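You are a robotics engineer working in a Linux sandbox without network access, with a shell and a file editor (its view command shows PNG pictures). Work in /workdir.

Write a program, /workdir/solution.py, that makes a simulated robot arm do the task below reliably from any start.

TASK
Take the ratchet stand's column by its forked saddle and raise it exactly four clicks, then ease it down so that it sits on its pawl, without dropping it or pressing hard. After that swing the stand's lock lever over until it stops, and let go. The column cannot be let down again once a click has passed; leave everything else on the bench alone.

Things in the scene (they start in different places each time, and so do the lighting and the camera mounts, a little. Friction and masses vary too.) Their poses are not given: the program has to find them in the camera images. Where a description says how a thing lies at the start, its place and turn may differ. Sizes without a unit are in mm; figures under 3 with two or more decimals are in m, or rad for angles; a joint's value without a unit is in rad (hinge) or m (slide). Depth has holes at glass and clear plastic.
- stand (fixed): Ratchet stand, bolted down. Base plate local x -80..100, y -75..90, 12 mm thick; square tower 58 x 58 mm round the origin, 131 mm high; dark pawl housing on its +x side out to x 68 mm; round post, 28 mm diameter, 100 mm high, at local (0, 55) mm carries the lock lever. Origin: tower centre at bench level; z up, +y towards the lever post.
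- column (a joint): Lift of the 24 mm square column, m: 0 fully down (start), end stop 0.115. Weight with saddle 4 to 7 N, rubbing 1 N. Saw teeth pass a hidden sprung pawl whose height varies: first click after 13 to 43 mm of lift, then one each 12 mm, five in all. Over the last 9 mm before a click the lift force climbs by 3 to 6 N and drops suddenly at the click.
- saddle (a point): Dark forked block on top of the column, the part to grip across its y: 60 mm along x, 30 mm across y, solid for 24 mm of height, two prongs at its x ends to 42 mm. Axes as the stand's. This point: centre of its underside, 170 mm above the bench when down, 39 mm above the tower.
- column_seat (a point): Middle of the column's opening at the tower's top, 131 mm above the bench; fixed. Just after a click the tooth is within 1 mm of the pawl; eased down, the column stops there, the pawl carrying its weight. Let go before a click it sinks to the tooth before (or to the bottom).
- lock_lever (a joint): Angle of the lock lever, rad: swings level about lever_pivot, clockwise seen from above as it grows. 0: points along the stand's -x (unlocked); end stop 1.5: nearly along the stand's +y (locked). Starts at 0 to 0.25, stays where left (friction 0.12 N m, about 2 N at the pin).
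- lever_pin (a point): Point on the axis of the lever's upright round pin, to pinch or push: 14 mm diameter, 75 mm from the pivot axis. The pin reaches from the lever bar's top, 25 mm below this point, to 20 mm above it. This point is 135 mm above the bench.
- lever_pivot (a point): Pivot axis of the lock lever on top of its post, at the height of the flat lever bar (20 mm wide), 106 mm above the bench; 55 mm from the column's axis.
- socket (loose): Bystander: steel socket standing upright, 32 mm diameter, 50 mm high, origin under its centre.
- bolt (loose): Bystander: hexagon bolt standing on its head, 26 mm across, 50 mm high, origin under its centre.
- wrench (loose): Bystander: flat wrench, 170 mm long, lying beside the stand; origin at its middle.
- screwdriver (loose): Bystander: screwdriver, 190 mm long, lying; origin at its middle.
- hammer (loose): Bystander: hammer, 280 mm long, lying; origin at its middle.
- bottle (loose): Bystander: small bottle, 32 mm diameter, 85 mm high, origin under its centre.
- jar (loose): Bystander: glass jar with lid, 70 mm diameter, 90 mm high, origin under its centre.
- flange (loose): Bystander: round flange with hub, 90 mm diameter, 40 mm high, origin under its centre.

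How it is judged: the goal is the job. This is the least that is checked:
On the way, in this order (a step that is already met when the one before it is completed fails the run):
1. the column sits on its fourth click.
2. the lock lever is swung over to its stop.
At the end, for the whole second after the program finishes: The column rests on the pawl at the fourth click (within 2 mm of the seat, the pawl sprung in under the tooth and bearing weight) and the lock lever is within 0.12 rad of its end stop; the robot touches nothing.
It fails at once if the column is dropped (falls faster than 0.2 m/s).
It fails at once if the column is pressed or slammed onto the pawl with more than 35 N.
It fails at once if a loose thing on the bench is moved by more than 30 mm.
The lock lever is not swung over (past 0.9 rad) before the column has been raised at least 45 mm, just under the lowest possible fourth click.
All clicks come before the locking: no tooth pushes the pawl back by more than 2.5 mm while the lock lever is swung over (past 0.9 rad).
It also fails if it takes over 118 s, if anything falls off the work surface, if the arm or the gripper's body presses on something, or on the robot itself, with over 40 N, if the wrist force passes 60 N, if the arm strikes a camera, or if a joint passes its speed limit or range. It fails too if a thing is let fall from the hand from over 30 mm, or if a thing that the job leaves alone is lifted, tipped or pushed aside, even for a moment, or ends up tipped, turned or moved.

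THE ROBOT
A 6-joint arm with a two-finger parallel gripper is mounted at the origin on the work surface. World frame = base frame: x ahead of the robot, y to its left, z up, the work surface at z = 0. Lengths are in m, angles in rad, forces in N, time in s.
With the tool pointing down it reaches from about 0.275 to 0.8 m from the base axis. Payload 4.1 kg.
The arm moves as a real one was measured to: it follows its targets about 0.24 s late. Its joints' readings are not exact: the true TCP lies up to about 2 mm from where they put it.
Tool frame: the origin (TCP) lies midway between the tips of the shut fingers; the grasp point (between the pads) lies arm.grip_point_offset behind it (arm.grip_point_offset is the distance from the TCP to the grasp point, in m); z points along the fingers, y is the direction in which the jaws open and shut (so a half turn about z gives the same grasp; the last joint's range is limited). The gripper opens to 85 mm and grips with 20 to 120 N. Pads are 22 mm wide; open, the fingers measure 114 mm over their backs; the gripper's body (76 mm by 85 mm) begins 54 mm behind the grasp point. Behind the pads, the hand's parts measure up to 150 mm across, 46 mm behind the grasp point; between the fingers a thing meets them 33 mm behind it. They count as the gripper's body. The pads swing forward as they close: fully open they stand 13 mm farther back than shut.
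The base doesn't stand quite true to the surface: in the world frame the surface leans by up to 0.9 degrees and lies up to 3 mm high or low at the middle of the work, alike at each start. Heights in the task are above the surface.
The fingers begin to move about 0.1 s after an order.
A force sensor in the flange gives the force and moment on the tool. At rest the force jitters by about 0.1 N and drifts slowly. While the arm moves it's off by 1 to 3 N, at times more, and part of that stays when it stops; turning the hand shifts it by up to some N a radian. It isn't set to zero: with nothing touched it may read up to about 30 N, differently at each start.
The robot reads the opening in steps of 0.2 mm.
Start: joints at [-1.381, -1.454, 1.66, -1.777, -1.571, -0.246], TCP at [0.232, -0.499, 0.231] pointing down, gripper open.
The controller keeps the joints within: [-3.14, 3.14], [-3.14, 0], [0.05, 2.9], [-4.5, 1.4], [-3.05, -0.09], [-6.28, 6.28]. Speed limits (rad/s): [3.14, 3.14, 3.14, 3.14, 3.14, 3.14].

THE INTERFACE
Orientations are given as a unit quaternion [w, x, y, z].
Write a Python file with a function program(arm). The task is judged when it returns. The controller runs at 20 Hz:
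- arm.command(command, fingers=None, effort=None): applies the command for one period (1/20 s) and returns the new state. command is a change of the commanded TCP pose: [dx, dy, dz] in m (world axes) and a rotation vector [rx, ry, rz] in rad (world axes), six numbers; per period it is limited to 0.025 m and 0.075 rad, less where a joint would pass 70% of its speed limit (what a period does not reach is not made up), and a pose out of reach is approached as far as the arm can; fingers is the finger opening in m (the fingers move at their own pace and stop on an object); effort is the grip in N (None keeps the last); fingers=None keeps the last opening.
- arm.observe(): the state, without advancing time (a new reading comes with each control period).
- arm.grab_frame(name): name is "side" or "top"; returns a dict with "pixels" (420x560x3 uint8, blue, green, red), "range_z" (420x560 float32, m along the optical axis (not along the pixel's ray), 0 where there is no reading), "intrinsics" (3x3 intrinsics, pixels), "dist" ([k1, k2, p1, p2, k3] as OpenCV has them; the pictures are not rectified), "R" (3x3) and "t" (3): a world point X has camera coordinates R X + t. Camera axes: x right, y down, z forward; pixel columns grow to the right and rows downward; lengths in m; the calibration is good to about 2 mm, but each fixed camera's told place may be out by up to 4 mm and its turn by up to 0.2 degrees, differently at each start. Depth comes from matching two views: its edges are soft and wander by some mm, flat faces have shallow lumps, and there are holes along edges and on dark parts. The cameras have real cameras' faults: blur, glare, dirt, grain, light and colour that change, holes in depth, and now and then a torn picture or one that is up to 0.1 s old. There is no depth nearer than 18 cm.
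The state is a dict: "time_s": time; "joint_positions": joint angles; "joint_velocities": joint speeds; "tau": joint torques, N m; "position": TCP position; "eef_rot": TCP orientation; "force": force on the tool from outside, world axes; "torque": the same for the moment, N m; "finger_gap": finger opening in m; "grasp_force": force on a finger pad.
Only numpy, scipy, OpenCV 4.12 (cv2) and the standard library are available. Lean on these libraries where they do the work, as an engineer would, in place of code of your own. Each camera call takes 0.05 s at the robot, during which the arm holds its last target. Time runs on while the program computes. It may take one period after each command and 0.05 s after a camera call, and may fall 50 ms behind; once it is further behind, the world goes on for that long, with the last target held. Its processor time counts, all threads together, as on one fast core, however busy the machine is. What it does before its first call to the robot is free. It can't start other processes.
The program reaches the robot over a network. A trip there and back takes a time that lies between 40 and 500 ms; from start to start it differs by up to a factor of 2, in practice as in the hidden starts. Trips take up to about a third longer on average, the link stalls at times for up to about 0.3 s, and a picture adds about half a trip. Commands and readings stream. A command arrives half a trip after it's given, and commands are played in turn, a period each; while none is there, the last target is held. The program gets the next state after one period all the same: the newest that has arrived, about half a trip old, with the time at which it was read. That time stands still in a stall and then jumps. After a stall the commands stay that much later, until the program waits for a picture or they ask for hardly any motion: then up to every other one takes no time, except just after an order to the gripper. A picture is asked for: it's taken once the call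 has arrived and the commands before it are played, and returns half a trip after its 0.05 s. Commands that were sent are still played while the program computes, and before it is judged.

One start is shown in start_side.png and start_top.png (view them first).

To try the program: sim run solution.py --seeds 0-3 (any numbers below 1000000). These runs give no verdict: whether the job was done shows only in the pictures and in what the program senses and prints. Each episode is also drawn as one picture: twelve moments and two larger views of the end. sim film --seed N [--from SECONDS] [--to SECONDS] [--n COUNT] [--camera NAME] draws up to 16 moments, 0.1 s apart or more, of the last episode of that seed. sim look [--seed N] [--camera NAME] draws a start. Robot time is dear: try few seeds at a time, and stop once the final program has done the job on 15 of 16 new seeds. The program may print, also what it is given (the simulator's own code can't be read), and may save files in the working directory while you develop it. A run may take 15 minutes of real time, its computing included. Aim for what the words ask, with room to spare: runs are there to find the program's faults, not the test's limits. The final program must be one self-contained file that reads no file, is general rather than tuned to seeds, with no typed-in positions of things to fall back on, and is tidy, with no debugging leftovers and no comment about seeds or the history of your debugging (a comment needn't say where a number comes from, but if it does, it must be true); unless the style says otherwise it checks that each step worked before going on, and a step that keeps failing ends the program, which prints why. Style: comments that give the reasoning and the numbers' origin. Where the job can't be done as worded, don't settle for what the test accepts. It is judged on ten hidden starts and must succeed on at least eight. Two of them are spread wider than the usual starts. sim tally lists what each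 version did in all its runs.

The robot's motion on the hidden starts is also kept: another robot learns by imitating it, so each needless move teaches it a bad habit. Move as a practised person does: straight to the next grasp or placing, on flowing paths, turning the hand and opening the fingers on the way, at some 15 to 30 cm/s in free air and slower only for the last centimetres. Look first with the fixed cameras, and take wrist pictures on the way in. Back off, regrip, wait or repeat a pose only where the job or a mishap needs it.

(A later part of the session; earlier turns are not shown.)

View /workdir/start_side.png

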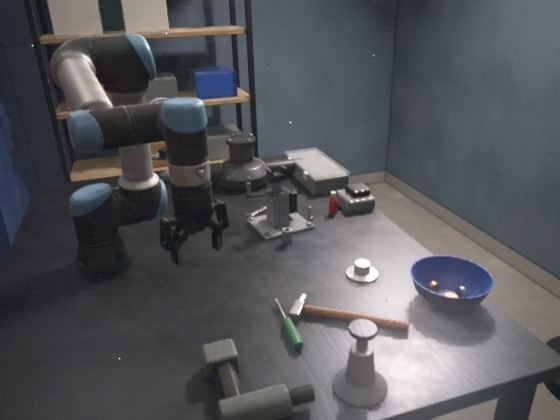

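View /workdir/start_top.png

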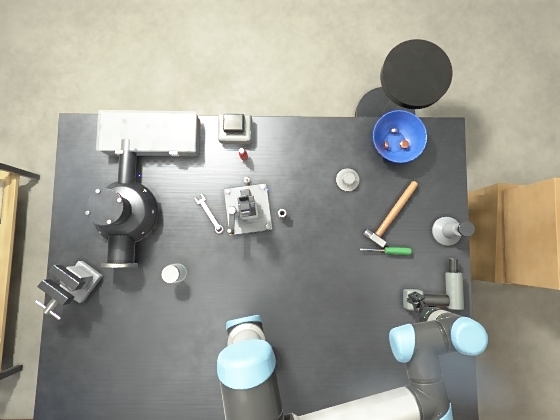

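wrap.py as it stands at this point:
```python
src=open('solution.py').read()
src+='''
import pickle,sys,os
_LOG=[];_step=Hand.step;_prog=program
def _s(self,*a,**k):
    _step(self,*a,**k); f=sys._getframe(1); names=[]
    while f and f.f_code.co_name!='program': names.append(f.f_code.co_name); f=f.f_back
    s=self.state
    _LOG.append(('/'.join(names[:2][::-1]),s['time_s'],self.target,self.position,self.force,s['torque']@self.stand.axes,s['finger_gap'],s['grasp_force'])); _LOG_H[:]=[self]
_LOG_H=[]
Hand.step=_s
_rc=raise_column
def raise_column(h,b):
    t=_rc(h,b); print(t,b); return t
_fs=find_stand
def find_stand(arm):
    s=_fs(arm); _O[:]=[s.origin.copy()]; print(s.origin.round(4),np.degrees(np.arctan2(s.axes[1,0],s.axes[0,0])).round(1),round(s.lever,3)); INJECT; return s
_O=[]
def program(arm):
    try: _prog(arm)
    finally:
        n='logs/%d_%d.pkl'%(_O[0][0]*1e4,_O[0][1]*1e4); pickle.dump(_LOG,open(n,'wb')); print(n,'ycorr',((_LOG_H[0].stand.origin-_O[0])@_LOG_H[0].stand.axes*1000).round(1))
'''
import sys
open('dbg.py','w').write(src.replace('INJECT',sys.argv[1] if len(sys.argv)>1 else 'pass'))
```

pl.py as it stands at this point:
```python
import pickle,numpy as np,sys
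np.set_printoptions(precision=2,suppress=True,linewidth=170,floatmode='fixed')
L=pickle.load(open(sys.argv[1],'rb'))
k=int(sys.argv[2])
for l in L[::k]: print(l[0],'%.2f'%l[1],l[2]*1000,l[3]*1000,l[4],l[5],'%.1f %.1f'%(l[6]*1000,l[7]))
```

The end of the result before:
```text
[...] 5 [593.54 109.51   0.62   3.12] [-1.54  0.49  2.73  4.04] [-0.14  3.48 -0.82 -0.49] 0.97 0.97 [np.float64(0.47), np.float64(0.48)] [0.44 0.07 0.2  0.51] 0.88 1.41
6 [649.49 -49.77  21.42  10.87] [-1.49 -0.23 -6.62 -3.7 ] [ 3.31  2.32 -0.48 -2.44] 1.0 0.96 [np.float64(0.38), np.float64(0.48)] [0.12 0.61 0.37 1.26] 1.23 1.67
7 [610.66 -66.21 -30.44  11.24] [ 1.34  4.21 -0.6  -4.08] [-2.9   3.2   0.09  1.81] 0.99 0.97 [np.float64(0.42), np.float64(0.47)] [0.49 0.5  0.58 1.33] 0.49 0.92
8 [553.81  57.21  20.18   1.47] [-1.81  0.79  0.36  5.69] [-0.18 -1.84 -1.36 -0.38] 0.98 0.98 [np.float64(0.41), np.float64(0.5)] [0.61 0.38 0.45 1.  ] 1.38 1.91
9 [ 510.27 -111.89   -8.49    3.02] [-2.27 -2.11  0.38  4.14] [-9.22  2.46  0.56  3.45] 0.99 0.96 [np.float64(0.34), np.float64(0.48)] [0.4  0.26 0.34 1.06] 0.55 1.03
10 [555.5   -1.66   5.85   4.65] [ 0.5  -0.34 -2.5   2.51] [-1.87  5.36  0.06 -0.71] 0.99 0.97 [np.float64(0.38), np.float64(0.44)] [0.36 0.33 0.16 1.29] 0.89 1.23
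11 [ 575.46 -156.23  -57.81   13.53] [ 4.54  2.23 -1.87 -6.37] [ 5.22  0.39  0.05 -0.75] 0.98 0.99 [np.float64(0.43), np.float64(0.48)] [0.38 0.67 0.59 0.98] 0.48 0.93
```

```bash
cd /workdir; python3 wrap.py; sim run dbg.py --seeds 0-1; python3 pl.py $(ls logs/518*) 3
```

```text
seed 0: ran (22.81 s, 0.4 s of it while the program computed)
  peaks (forces smoothed over 0.04 s; joint_speed as a share of its limit): {'wrist_N': 17.75, 'joint_speed': 0.35}
  printed:
    [ 0.5163 -0.1465 -0.0044] -16.5 0.163
    Teeth(first=np.float64(0.030899999999999872), base=np.float64(7.837742917810508), rise=np.float64(6.400914833727794)) 0.1724073498593295
    Done: the column sits on its fourth click and the lever is at its stop.
    logs/5163_-1464.pkl ycorr [ 0.  -1.8 -0. ]
seed 1: ran (24.89 s, 0.46 s of it while the program computed)
  peaks (forces smoothed over 0.04 s; joint_speed as a share of its limit): {'wrist_N': 16.42, 'joint_speed': 0.33}
  printed:
    [ 0.6185  0.12   -0.002 ] 17.3 0.132
    Teeth(first=np.float64(0.03759999999999983), base=np.float64(6.649750738935893), rise=np.float64(6.6016398671983465)) 0.17241618468659645
    Done: the column sits on its fourth click and the lever is at its stop.
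    logs/6184_1200.pkl ycorr [ 0.  -1.8 -0. ]
seed 0 drawn, picture: /workdir/pics/film_15_0.png
seed 1 drawn, picture: /workdir/pics/film_15_1.png
2 run
ls: cannot access 'logs/518*': No such file or directory
Traceback (most recent call last):
  File "/workdir/pl.py", line 3, in <module>
    L=pickle.load(open(sys.argv[1],'rb'))
                  ~~~~^^^^^^^^^^^^^^^^^^
FileNotFoundError: [Errno 2] No such file or directory: '3'
```

```bash
cd /workdir; python3 pl.py logs/5163* 3
```

View /workdir/pics/film_15_0.png

```text
take_saddle/reach_saddle 2.40 [-171.26 -415.97  240.60] [-171.26 -415.98  240.60] [ 0.03  0.22 -0.00] [0.13 0.02 0.04] 85.5 0.0
reach_saddle/travel 2.56 [-170.43 -413.95  240.64] [-171.26 -415.97  240.60] [0.13 0.07 0.08] [0.12 0.01 0.03] 85.5 0.0
reach_saddle/travel 2.70 [-164.92 -400.56  240.94] [-171.25 -415.97  240.61] [ 0.11  0.19 -0.15] [0.12 0.02 0.03] 79.8 0.0
reach_saddle/travel 2.86 [-152.84 -371.21  241.61] [-170.90 -415.09  240.60] [-0.37 -0.52 -0.05] [0.08 0.05 0.03] 57.8 0.0
reach_saddle/travel 3.01 [-137.53 -334.04  242.45] [-168.18 -408.50  240.66] [-1.24 -1.65 -0.27] [0.02 0.09 0.04] 55.9 0.0
reach_saddle/travel 3.16 [-121.96 -296.22  243.30] [-160.34 -390.24  241.15] [-1.10 -1.00 -0.79] [0.03 0.08 0.04] 55.9 0.0
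reach_saddle/travel 3.31 [-106.39 -258.41  244.16] [-147.73 -360.83  241.92] [-0.13 -1.24 -0.59] [0.06 0.07 0.03] 55.9 0.0
reach_saddle/travel 3.46 [ -90.82 -220.59  245.01] [-132.92 -325.83  242.77] [-1.42  0.37  0.27] [0.14 0.06 0.04] 55.9 0.0
reach_saddle/travel 3.61 [ -75.25 -182.78  245.87] [-118.01 -289.97  243.58] [-1.96 -0.46 -1.82] [0.07 0.08 0.03] 55.9 0.0
reach_saddle/travel 3.76 [ -59.68 -144.96  246.72] [-102.75 -253.13  244.37] [-1.47 -0.82  0.60] [0.08 0.08 0.03] 55.9 0.0
reach_saddle/travel 3.91 [ -44.11 -107.14  247.58] [ -87.27 -215.70  245.19] [-1.84 -0.43 -0.78] [0.07 0.10 0.03] 55.9 0.0
reach_saddle/travel 4.06 [-28.54 -69.33 248.43] [ -71.75 -178.07  246.03] [-2.59 -1.16  0.88] [0.07 0.11 0.03] 55.9 0.0
reach_saddle/travel 4.21 [-13.81 -33.54 248.71] [ -56.22 -140.40  246.88] [-2.04 -1.24  0.01] [0.05 0.10 0.03] 55.9 0.0
reach_saddle/travel 4.36 [ -3.75  -9.11 242.80] [ -40.69 -102.71  247.76] [-3.54 -1.67 -0.79] [0.03 0.12 0.03] 55.9 0.0
reach_saddle/travel 4.51 [ -0.26  -0.64 227.14] [-25.51 -65.71 248.45] [-3.36 -1.64 -0.37] [0.04 0.11 0.04] 55.9 0.0
reach_saddle/travel 4.66 [  0.00   0.00 207.75] [-12.70 -33.85 246.52] [-3.27 -1.74  0.12] [0.10 0.09 0.04] 55.9 0.0
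reach_saddle/travel 4.80 [ -0.00  -0.00 188.78] [ -5.04 -14.16 238.47] [-4.00 -1.71 -0.00] [0.10 0.10 0.04] 55.9 0.0
reach_saddle/travel 4.95 [  0.00   0.00 175.74] [ -1.42  -4.64 223.54] [-3.67 -1.74  0.06] [0.04 0.11 0.03] 55.9 0.0
reach_saddle/travel 5.11 [  0.00   0.00 172.09] [ -0.15  -1.35 204.64] [-4.79 -2.45 -0.37] [0.01 0.13 0.04] 55.9 0.0
reach_saddle/arrive 5.26 [  0.00  -0.00 172.00] [  0.07  -0.42 188.26] [-3.68 -2.70  0.18] [0.00 0.12 0.03] 55.9 0.0
reach_saddle/arrive 5.41 [  0.00  -0.00 172.00] [  0.02  -0.12 177.99] [-4.22 -1.94 -0.38] [0.00 0.12 0.04] 55.9 0.0
reach_saddle/arrive 5.56 [  0.00  -0.00 172.00] [ -0.00  -0.03 173.86] [-3.91 -2.15  0.10] [-0.00  0.13  0.04] 55.9 0.0
take_saddle/grip_saddle 5.71 [  0.00   0.00 172.00] [ -0.00  -0.01 172.55] [ 0.38 -0.25  0.09] [-0.00  0.12  0.03] 55.9 0.0
take_saddle/grip_saddle 5.86 [  0.00   0.00 172.00] [  0.00  -0.00 172.15] [0.18 0.27 0.10] [0.01 0.12 0.03] 55.9 0.0
take_saddle/grip_saddle 6.01 [  0.00   0.00 172.00] [  0.00  -0.00 172.05] [0.09 0.13 0.11] [0.00 0.12 0.03] 44.1 0.0
take_saddle/grip_saddle 6.15 [  0.00   0.00 172.00] [  0.01  -0.01 172.02] [ 0.37  0.08 -0.07] [0.00 0.12 0.04] 43.9 0.0
take_saddle/grip_saddle 6.31 [  0.00   0.00 172.00] [  0.00   0.00 172.00] [ 0.09  0.10 -0.11] [0.00 0.13 0.04] 43.0 0.0
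take_saddle/grip_saddle 6.46 [  0.00   0.00 172.00] [  0.00   0.00 172.00] [ 0.21  0.08 -0.06] [0.01 0.12 0.04] 40.0 0.0
take_saddle/grip_saddle 6.60 [  0.00   0.00 172.00] [  0.01  -0.00 172.01] [0.26 0.11 0.13] [0.01 0.12 0.03] 38.9 0.0
take_saddle/grip_saddle 6.76 [  0.00   0.00 172.00] [  0.01   0.00 172.00] [0.16 0.18 0.14] [0.01 0.12 0.03] 36.2 0.0
take_saddle/grip_saddle 6.90 [  0.00   0.00 172.00] [  0.00  -0.01 172.00] [ 0.06 -0.06  0.19] [0.01 0.12 0.03] 33.8 0.0
take_saddle/grip_saddle 7.05 [ -0.00  -1.00 172.00] [  0.02  -0.54 172.12] [-0.75 -5.96  1.04] [-1.53  0.38  0.07] 32.2 2.9
take_saddle/grip_saddle 7.21 [  0.00  -1.78 172.00] [  0.04  -1.43 172.32] [ -2.67 -12.89   3.29] [-3.41  0.81  0.25] 29.7 19.7
take_saddle/grip_saddle 7.36 [ -0.00  -1.87 172.00] [  0.04  -1.61 172.31] [-2.45 -9.85  3.67] [-2.68  0.84  0.24] 29.7 19.6
take_saddle/grip_saddle 7.50 [ -0.00  -1.90 172.00] [  0.05  -1.80 172.41] [-3.09 -3.54  5.97] [-1.15  1.07  0.26] 29.2 45.2
raise_column/raise_column 7.66 [ -0.00  -0.10 173.35] [  0.04  -0.07 172.40] [-3.03 -0.04  6.16] [-0.46  1.05  0.22] 29.2 45.2
raise_column/raise_column 7.80 [ -0.00  -0.10 176.05] [  0.04  -0.11 172.41] [-2.68  1.13  5.87] [-0.20  1.01  0.19] 29.2 45.2
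raise_column/raise_column 7.96 [ -0.00  -0.10 178.75] [ -0.04  -0.10 172.53] [ 2.54  0.37 -5.32] [-0.35 -0.43  0.19] 29.2 44.7
raise_column/raise_column 8.11 [ -0.00  -0.10 181.45] [ -0.07  -0.10 173.75] [ 4.44  0.58 -7.86] [-0.38 -0.90  0.19] 29.2 44.9
raise_column/raise_column 8.26 [ -0.00  -0.10 184.15] [ -0.07  -0.10 176.08] [ 4.15  0.03 -7.75] [-0.40 -0.87  0.19] 29.2 44.9
raise_column/raise_column 8.41 [ -0.00  -0.10 186.85] [ -0.06  -0.10 178.68] [ 3.51 -0.10 -7.79] [-0.38 -0.85  0.19] 29.2 44.9
raise_column/raise_column 8.56 [ -0.00  -0.10 189.55] [ -0.06  -0.10 181.35] [ 3.84  0.38 -7.84] [-0.37 -0.86  0.20] 29.2 44.9
raise_column/raise_column 8.71 [ -0.00  -0.10 192.25] [ -0.06  -0.10 184.03] [ 3.89 -0.15 -7.85] [-0.39 -0.85  0.19] 29.2 44.9
raise_column/raise_column 8.85 [ -0.00  -0.10 194.95] [ -0.06  -0.10 186.59] [ 3.64  0.34 -8.23] [-0.37 -0.86  0.20] 29.2 44.9
raise_column/raise_column 9.01 [ -0.00  -0.10 197.65] [ -0.06  -0.10 189.43] [ 3.60 -0.30 -7.78] [-0.39 -0.85  0.19] 29.2 44.9
raise_column/raise_column 9.15 [ -0.00  -0.10 200.35] [ -0.06  -0.10 191.98] [ 3.90  0.14 -8.01] [-0.38 -0.86  0.19] 29.2 44.9
raise_column/raise_column 9.31 [ -0.00  -0.10 203.05] [ -0.06  -0.10 194.82] [ 3.96 -0.24 -7.90] [-0.38 -0.86  0.19] 29.2 44.9
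raise_column/raise_column 9.46 [ -0.00  -0.10 205.75] [ -0.09  -0.09 197.29] [  5.75  -0.40 -12.09] [-0.48 -1.38  0.20] 29.2 45.2
raise_column/raise_column 9.61 [ -0.00  -0.10 208.45] [ -0.09  -0.09 199.91] [  6.52  -0.58 -12.91] [-0.49 -1.51  0.21] 29.2 45.2
raise_column/raise_column 9.76 [ -0.00  -0.10 211.15] [ -0.10  -0.09 202.54] [  6.93  -0.74 -14.16] [-0.51 -1.65  0.19] 29.2 45.3
raise_column/raise_column 9.90 [ -0.00  -0.10 213.85] [ -0.05  -0.10 205.41] [ 3.48 -0.03 -7.73] [-0.35 -0.85  0.19] 29.2 46.1
raise_column/raise_column 10.06 [ -0.00  -0.10 216.55] [ -0.07  -0.09 208.14] [  5.60   0.42 -11.60] [-0.45 -1.33  0.20] 29.2 45.7
raise_column/raise_column 10.20 [ -0.00  -0.10 219.25] [ -0.08  -0.09 210.58] [  5.89  -0.16 -12.87] [-0.47 -1.43  0.20] 29.2 45.5
raise_column/raise_column 10.36 [ -0.00  -0.10 221.95] [ -0.08  -0.09 213.35] [  6.60  -0.71 -13.38] [-0.49 -1.57  0.20] 29.2 45.4
raise_column/raise_column 10.51 [ -0.00  -0.10 224.65] [ -0.05  -0.10 216.19] [ 3.62  0.34 -7.94] [-0.32 -0.87  0.20] 29.2 46.2
raise_column/raise_column 10.66 [ -0.00  -0.10 227.35] [ -0.04  -0.10 219.09] [  4.79  -0.36 -10.34] [-0.38 -0.93  0.19] 29.2 45.9
raise_column/raise_column 10.80 [ -0.00  -0.10 230.05] [ -0.07  -0.09 221.40] [  5.52  -0.29 -12.03] [-0.46 -1.37  0.20] 29.2 45.6
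raise_column/raise_column 10.96 [ -0.00  -0.10 232.75] [ -0.07  -0.09 224.16] [  6.39   0.12 -13.75] [-0.47 -1.50  0.20] 29.2 45.5
raise_column/raise_column 11.11 [ -0.00  -0.10 235.45] [ -0.08  -0.09 226.78] [  6.32  -0.65 -14.74] [-0.51 -1.61  0.20] 29.2 45.3
raise_column/raise_column 11.26 [ -0.00  -0.10 238.15] [ -0.03  -0.10 229.86] [ 3.32 -0.50 -8.15] [-0.35 -0.83  0.20] 29.2 46.2
raise_column/raise_column 11.40 [ -0.00  -0.10 240.60] [ -0.05  -0.09 232.25] [  5.28  -0.19 -11.79] [-0.44 -1.31  0.20] 29.2 45.7
raise_column/raise_column 11.56 [ -0.00  -0.10 241.52] [ -0.06  -0.09 234.98] [  5.73  -0.01 -12.68] [-0.45 -1.42  0.20] 29.2 45.5
raise_column/raise_column 11.71 [ -0.00  -0.10 241.79] [ -0.06  -0.09 237.53] [  6.45  -0.08 -13.54] [-0.46 -1.53  0.19] 29.2 45.4
raise_column/raise_column 11.85 [ -0.00  -0.10 241.87] [ -0.06  -0.10 239.31] [ 4.63 -0.11 -9.31] [-0.35 -1.07  0.20] 29.2 46.0
ease_down/creep 12.01 [ -0.00  -0.10 241.67] [ -0.02  -0.09 240.73] [ 4.23 -0.06 -8.38] [-0.33 -0.85  0.19] 29.2 46.2
ease_down/creep 12.16 [ -0.00  -0.10 241.07] [  0.01  -0.11 241.16] [ 4.41  0.32 -8.15] [-0.35 -0.95  0.19] 29.2 46.2
ease_down/creep 12.31 [ -0.00  -0.10 240.73] [  0.01  -0.11 241.26] [ 3.99  0.22 -7.37] [-0.33 -0.88  0.20] 29.2 46.3
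ease_down/creep 12.46 [ -0.00  -0.10 240.72] [  0.02  -0.10 241.10] [ 3.21  0.38 -6.16] [-0.31 -0.69  0.18] 29.2 46.5
ease_down/creep 12.61 [ -0.00  -0.10 240.32] [  0.02  -0.10 240.67] [ 3.68  0.51 -5.93] [-0.29 -0.72  0.19] 29.2 46.5
ease_down/creep 12.76 [ -0.00  -0.10 240.01] [  0.01  -0.09 240.46] [ 3.62  0.57 -5.74] [-0.28 -0.72  0.18] 29.2 46.5
ease_down/creep 12.91 [ -0.00  -0.10 239.83] [  0.02  -0.10 240.22] [ 3.65  0.43 -5.81] [-0.28 -0.72  0.18] 29.2 46.5
ease_down/creep 13.06 [ -0.00  -0.10 239.51] [  0.02  -0.10 239.91] [ 3.87  0.46 -5.76] [-0.28 -0.73  0.18] 29.2 46.5
ease_down/creep 13.21 [ -0.00  -0.10 239.25] [  0.02  -0.09 239.70] [ 3.00  0.62 -3.93] [-0.24 -0.52  0.19] 29.2 46.6
ease_down/creep 13.36 [ -0.00  -0.10 239.17] [  0.04  -0.10 239.65] [ 1.26  0.78 -0.84] [-0.17 -0.12  0.18] 29.2 47.1
lock_lever/reach_pin 13.51 [ -0.00  -0.10 239.17] [  0.05  -0.10 239.60] [-0.21  0.95  2.29] [-0.11  0.28  0.18] 29.2 47.5
lock_lever/reach_pin 13.66 [ -0.00  -0.10 239.17] [  0.06  -0.10 239.57] [-0.81  0.93  4.01] [-0.06  0.51  0.18] 29.2 47.8
reach_pin/travel 13.81 [ -1.18  -0.10 239.27] [  0.00  -0.09 239.22] [0.14 0.13 0.04] [0.01 0.12 0.03] 49.9 0.0
reach_pin/travel 13.95 [-13.52  -0.08 240.27] [  0.01  -0.10 239.19] [0.12 0.24 0.01] [0.01 0.12 0.03] 55.9 0.0
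reach_pin/travel 14.11 [-37.00  -0.05 242.17] [ -0.44  -0.12 239.20] [0.37 0.26 0.21] [0.00 0.09 0.03] 55.9 0.0
reach_pin/travel 14.25 [-60.49   1.19 244.08] [ -5.22  -0.13 239.53] [ 1.09  0.22 -0.05] [0.01 0.03 0.03] 55.9 0.0
reach_pin/travel 14.41 [-72.83  13.80 245.08] [-20.64  -0.19 240.98] [ 1.48 -0.05 -0.14] [0.00 0.05 0.03] 55.9 0.0
reach_pin/travel 14.56 [-74.01  37.78 244.48] [-41.44   0.24 242.94] [ 0.40 -0.45 -0.35] [-0.04  0.14  0.04] 55.9 0.0
reach_pin/travel 14.70 [-74.01  59.36 236.17] [-58.91   5.28 244.39] [-0.15 -0.67 -0.26] [-0.09  0.20  0.04] 55.9 0.0
reach_pin/travel 14.85 [-74.01  66.94 215.76] [-68.64  20.05 244.84] [-0.10 -0.27 -0.51] [-0.04  0.16  0.03] 55.9 0.0
reach_pin/travel 15.00 [-74.01  67.16 190.77] [-72.00  40.35 241.86] [ 0.42  0.45 -0.10] [0.06 0.14 0.03] 55.9 0.0
reach_pin/travel 15.16 [-74.01  67.16 165.66] [-73.06  56.98 229.69] [0.55 1.45 0.32] [0.10 0.12 0.03] 55.9 0.0
reach_pin/travel 15.31 [-74.01  67.16 142.68] [-73.31  63.86 209.95] [ 0.88  1.21 -0.03] [0.08 0.09 0.03] 55.9 0.0
reach_pin/travel 15.45 [-74.01  67.16 130.12] [-73.31  66.04 187.85] [1.52 2.35 0.78] [0.08 0.11 0.04] 55.9 0.0
reach_pin/travel 15.61 [-74.01  67.16 128.00] [-73.37  66.79 162.62] [2.07 1.70 0.36] [0.08 0.08 0.03] 55.9 0.0
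lock_lever/swing_lever 15.76 [-73.76  68.43 128.00] [-73.66  67.02 143.47] [ 2.06  1.89 -0.68] [0.07 0.10 0.04] 55.9 0.0
lock_lever/swing_lever 15.91 [-71.87  75.83 128.00] [-73.92  67.12 133.33] [ 1.09  2.04 -0.38] [0.07 0.11 0.04] 55.9 0.0
lock_lever/swing_lever 16.06 [-66.61  88.77 128.00] [-73.90  67.61 129.60] [1.70 1.23 0.03] [0.04 0.10 0.04] 40.1 0.0
lock_lever/swing_lever 16.21 [-58.38 101.61 128.00] [-73.04  71.06 128.48] [ 1.42  0.55 -0.13] [0.01 0.12 0.03] 40.0 0.0
lock_lever/swing_lever 16.36 [-47.83 112.64 128.00] [-70.16  79.42 128.13] [-2.29 -1.01  1.16] [-0.47  1.25 -0.03] 40.0 1.8
lock_lever/swing_lever 16.51 [-35.34 121.47 128.00] [-64.70  90.87 127.89] [-2.29  1.08  0.33] [-0.23  1.31 -0.03] 40.0 1.9
lock_lever/swing_lever 16.66 [-21.33 127.78 128.00] [-56.30 102.58 127.89] [-1.70  1.23  0.14] [-0.05  1.20 -0.02] 40.0 1.7
lock_lever/swing_lever 16.81 [ -7.61 131.13 128.00] [-45.62 113.00 127.93] [-0.24  2.49  0.27] [ 0.11  1.07 -0.02] 40.0 1.6
lock_lever/swing_lever 16.95 [  0.11 131.93 128.00] [-33.81 120.96 127.98] [ 0.70  1.92 -0.52] [ 0.23  0.99 -0.01] 40.0 1.5
lock_lever/swing_lever 17.11 [  1.42 132.00 128.00] [-19.57 127.20 128.01] [1.92 3.31 1.26] [ 0.37  0.81 -0.01] 40.0 1.3
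swing_lever/creep 17.26 [  1.42 132.00 128.00] [ -8.20 130.21 127.99] [ 2.72 -1.39 -0.10] [0.01 0.47 0.03] 40.0 1.1
swing_lever/creep 17.41 [  1.42 132.00 128.00] [ -1.94 131.25 128.02] [ 3.74 -2.87 -0.06] [-0.32  0.29  0.07] 40.0 0.9
swing_lever/creep 17.56 [  1.42 132.00 128.00] [  0.34 131.67 127.96] [ 3.12 -2.84 -0.86] [-0.29  0.31  0.07] 40.0 0.8
swing_lever/creep 17.70 [  2.30 132.19 128.00] [  1.01 131.79 127.95] [ 3.05 -2.54 -0.59] [-0.27  0.32  0.07] 40.0 0.8
swing_lever/creep 17.85 [  2.63 132.27 128.00] [  1.25 131.83 127.94] [ 2.88 -2.19 -0.78] [-0.27  0.31  0.07] 40.0 0.8
swing_lever/creep 18.01 [  2.90 132.33 128.00] [  1.67 131.92 127.94] [ 3.33 -2.43 -0.09] [-0.28  0.29  0.07] 40.0 0.8
swing_lever/creep 18.16 [  3.46 132.45 128.00] [  2.17 132.03 127.94] [ 3.55 -2.26 -0.10] [-0.27  0.29  0.07] 40.0 0.8
swing_lever/creep 18.31 [  3.82 132.54 128.00] [  2.53 132.10 127.95] [ 3.56 -2.77 -0.02] [-0.29  0.29  0.07] 40.0 0.8
swing_lever/creep 18.46 [  4.23 132.63 128.00] [  2.95 132.20 127.94] [ 3.61 -2.81 -0.02] [-0.30  0.29  0.07] 40.0 0.8
swing_lever/creep 18.61 [  4.67 132.73 128.00] [  3.39 132.30 127.94] [ 3.52 -2.92  0.09] [-0.31  0.29  0.07] 40.0 0.8
swing_lever/creep 18.75 [  5.07 132.82 128.00] [  3.77 132.38 127.94] [ 3.41 -2.78 -0.14] [-0.32  0.30  0.07] 40.0 0.8
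swing_lever/creep 18.90 [  5.48 132.91 128.00] [  4.19 132.46 127.94] [ 3.78 -2.89 -0.28] [-0.34  0.28  0.07] 40.0 0.8
swing_lever/creep 19.06 [  5.93 133.01 128.00] [  4.63 132.58 127.94] [ 3.80 -2.91  0.00] [-0.29  0.29  0.07] 40.0 0.8
swing_lever/creep 19.21 [  6.32 133.10 128.00] [  5.04 132.66 127.94] [ 3.67 -2.64 -0.25] [-0.31  0.30  0.08] 40.0 0.8
swing_lever/creep 19.36 [  6.72 133.19 128.00] [  5.46 132.75 127.94] [ 3.21 -2.89 -0.71] [-0.30  0.31  0.07] 40.0 0.8
swing_lever/creep 19.51 [  7.15 133.28 128.00] [  5.88 132.85 127.94] [ 3.66 -2.63 -0.24] [-0.29  0.31  0.07] 40.0 0.8
swing_lever/creep 19.66 [  7.58 133.38 128.00] [  6.28 132.94 127.94] [ 3.38 -2.10  0.06] [-0.32  0.31  0.07] 40.0 0.9
swing_lever/creep 19.81 [  7.97 133.47 128.00] [  6.67 133.03 127.93] [ 2.65 -2.59  0.48] [-0.39  0.61  0.07] 40.0 1.5
swing_lever/creep 19.95 [  8.20 133.52 128.00] [  6.83 133.07 127.87] [-1.54 -3.70  2.79] [-0.62  1.63  0.08] 40.0 3.4
swing_lever/creep 20.11 [  8.37 133.56 128.00] [  6.99 133.11 127.82] [-5.39 -4.40  4.90] [-0.85  2.73  0.07] 40.0 5.6
lock_lever/travel 20.25 [  8.37 133.56 128.64] [  7.11 133.14 127.79] [-8.72 -5.00  6.36] [-1.04  3.55  0.07] 40.0 7.1
lock_lever/travel 20.41 [  8.37 133.56 136.36] [  7.19 133.16 127.76] [-11.11  -5.51   7.56] [-1.18  4.13  0.07] 40.0 8.3
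lock_lever/travel 20.56 [  8.37 133.56 155.33] [  8.27 133.54 128.25] [ 5.48 -0.66 -0.52] [ 0.13 -0.06  0.04] 55.9 0.0
lock_lever/travel 20.71 [  8.37 133.56 177.92] [  8.28 133.53 131.39] [ 5.18 -0.39 -1.44] [ 0.15 -0.04  0.04] 55.9 0.0
lock_lever/travel 20.85 [  8.37 133.56 193.53] [  8.37 133.53 141.44] [ 5.28 -1.08 -0.42] [ 0.13 -0.05  0.04] 55.9 0.0
lock_lever/travel 21.00 [  8.37 133.56 197.89] [  8.63 133.55 159.25] [ 4.72 -0.98 -0.43] [ 0.15 -0.05  0.05] 55.9 0.0
lock_lever/arrive 21.16 [  8.37 133.56 198.00] [  8.78 133.56 178.92] [ 5.36 -0.73  0.11] [ 0.14 -0.04  0.04] 55.9 0.0
lock_lever/arrive 21.30 [  8.37 133.56 198.00] [  8.68 133.56 190.47] [ 4.23 -0.13 -0.49] [ 0.14 -0.01  0.05] 55.9 0.0
```

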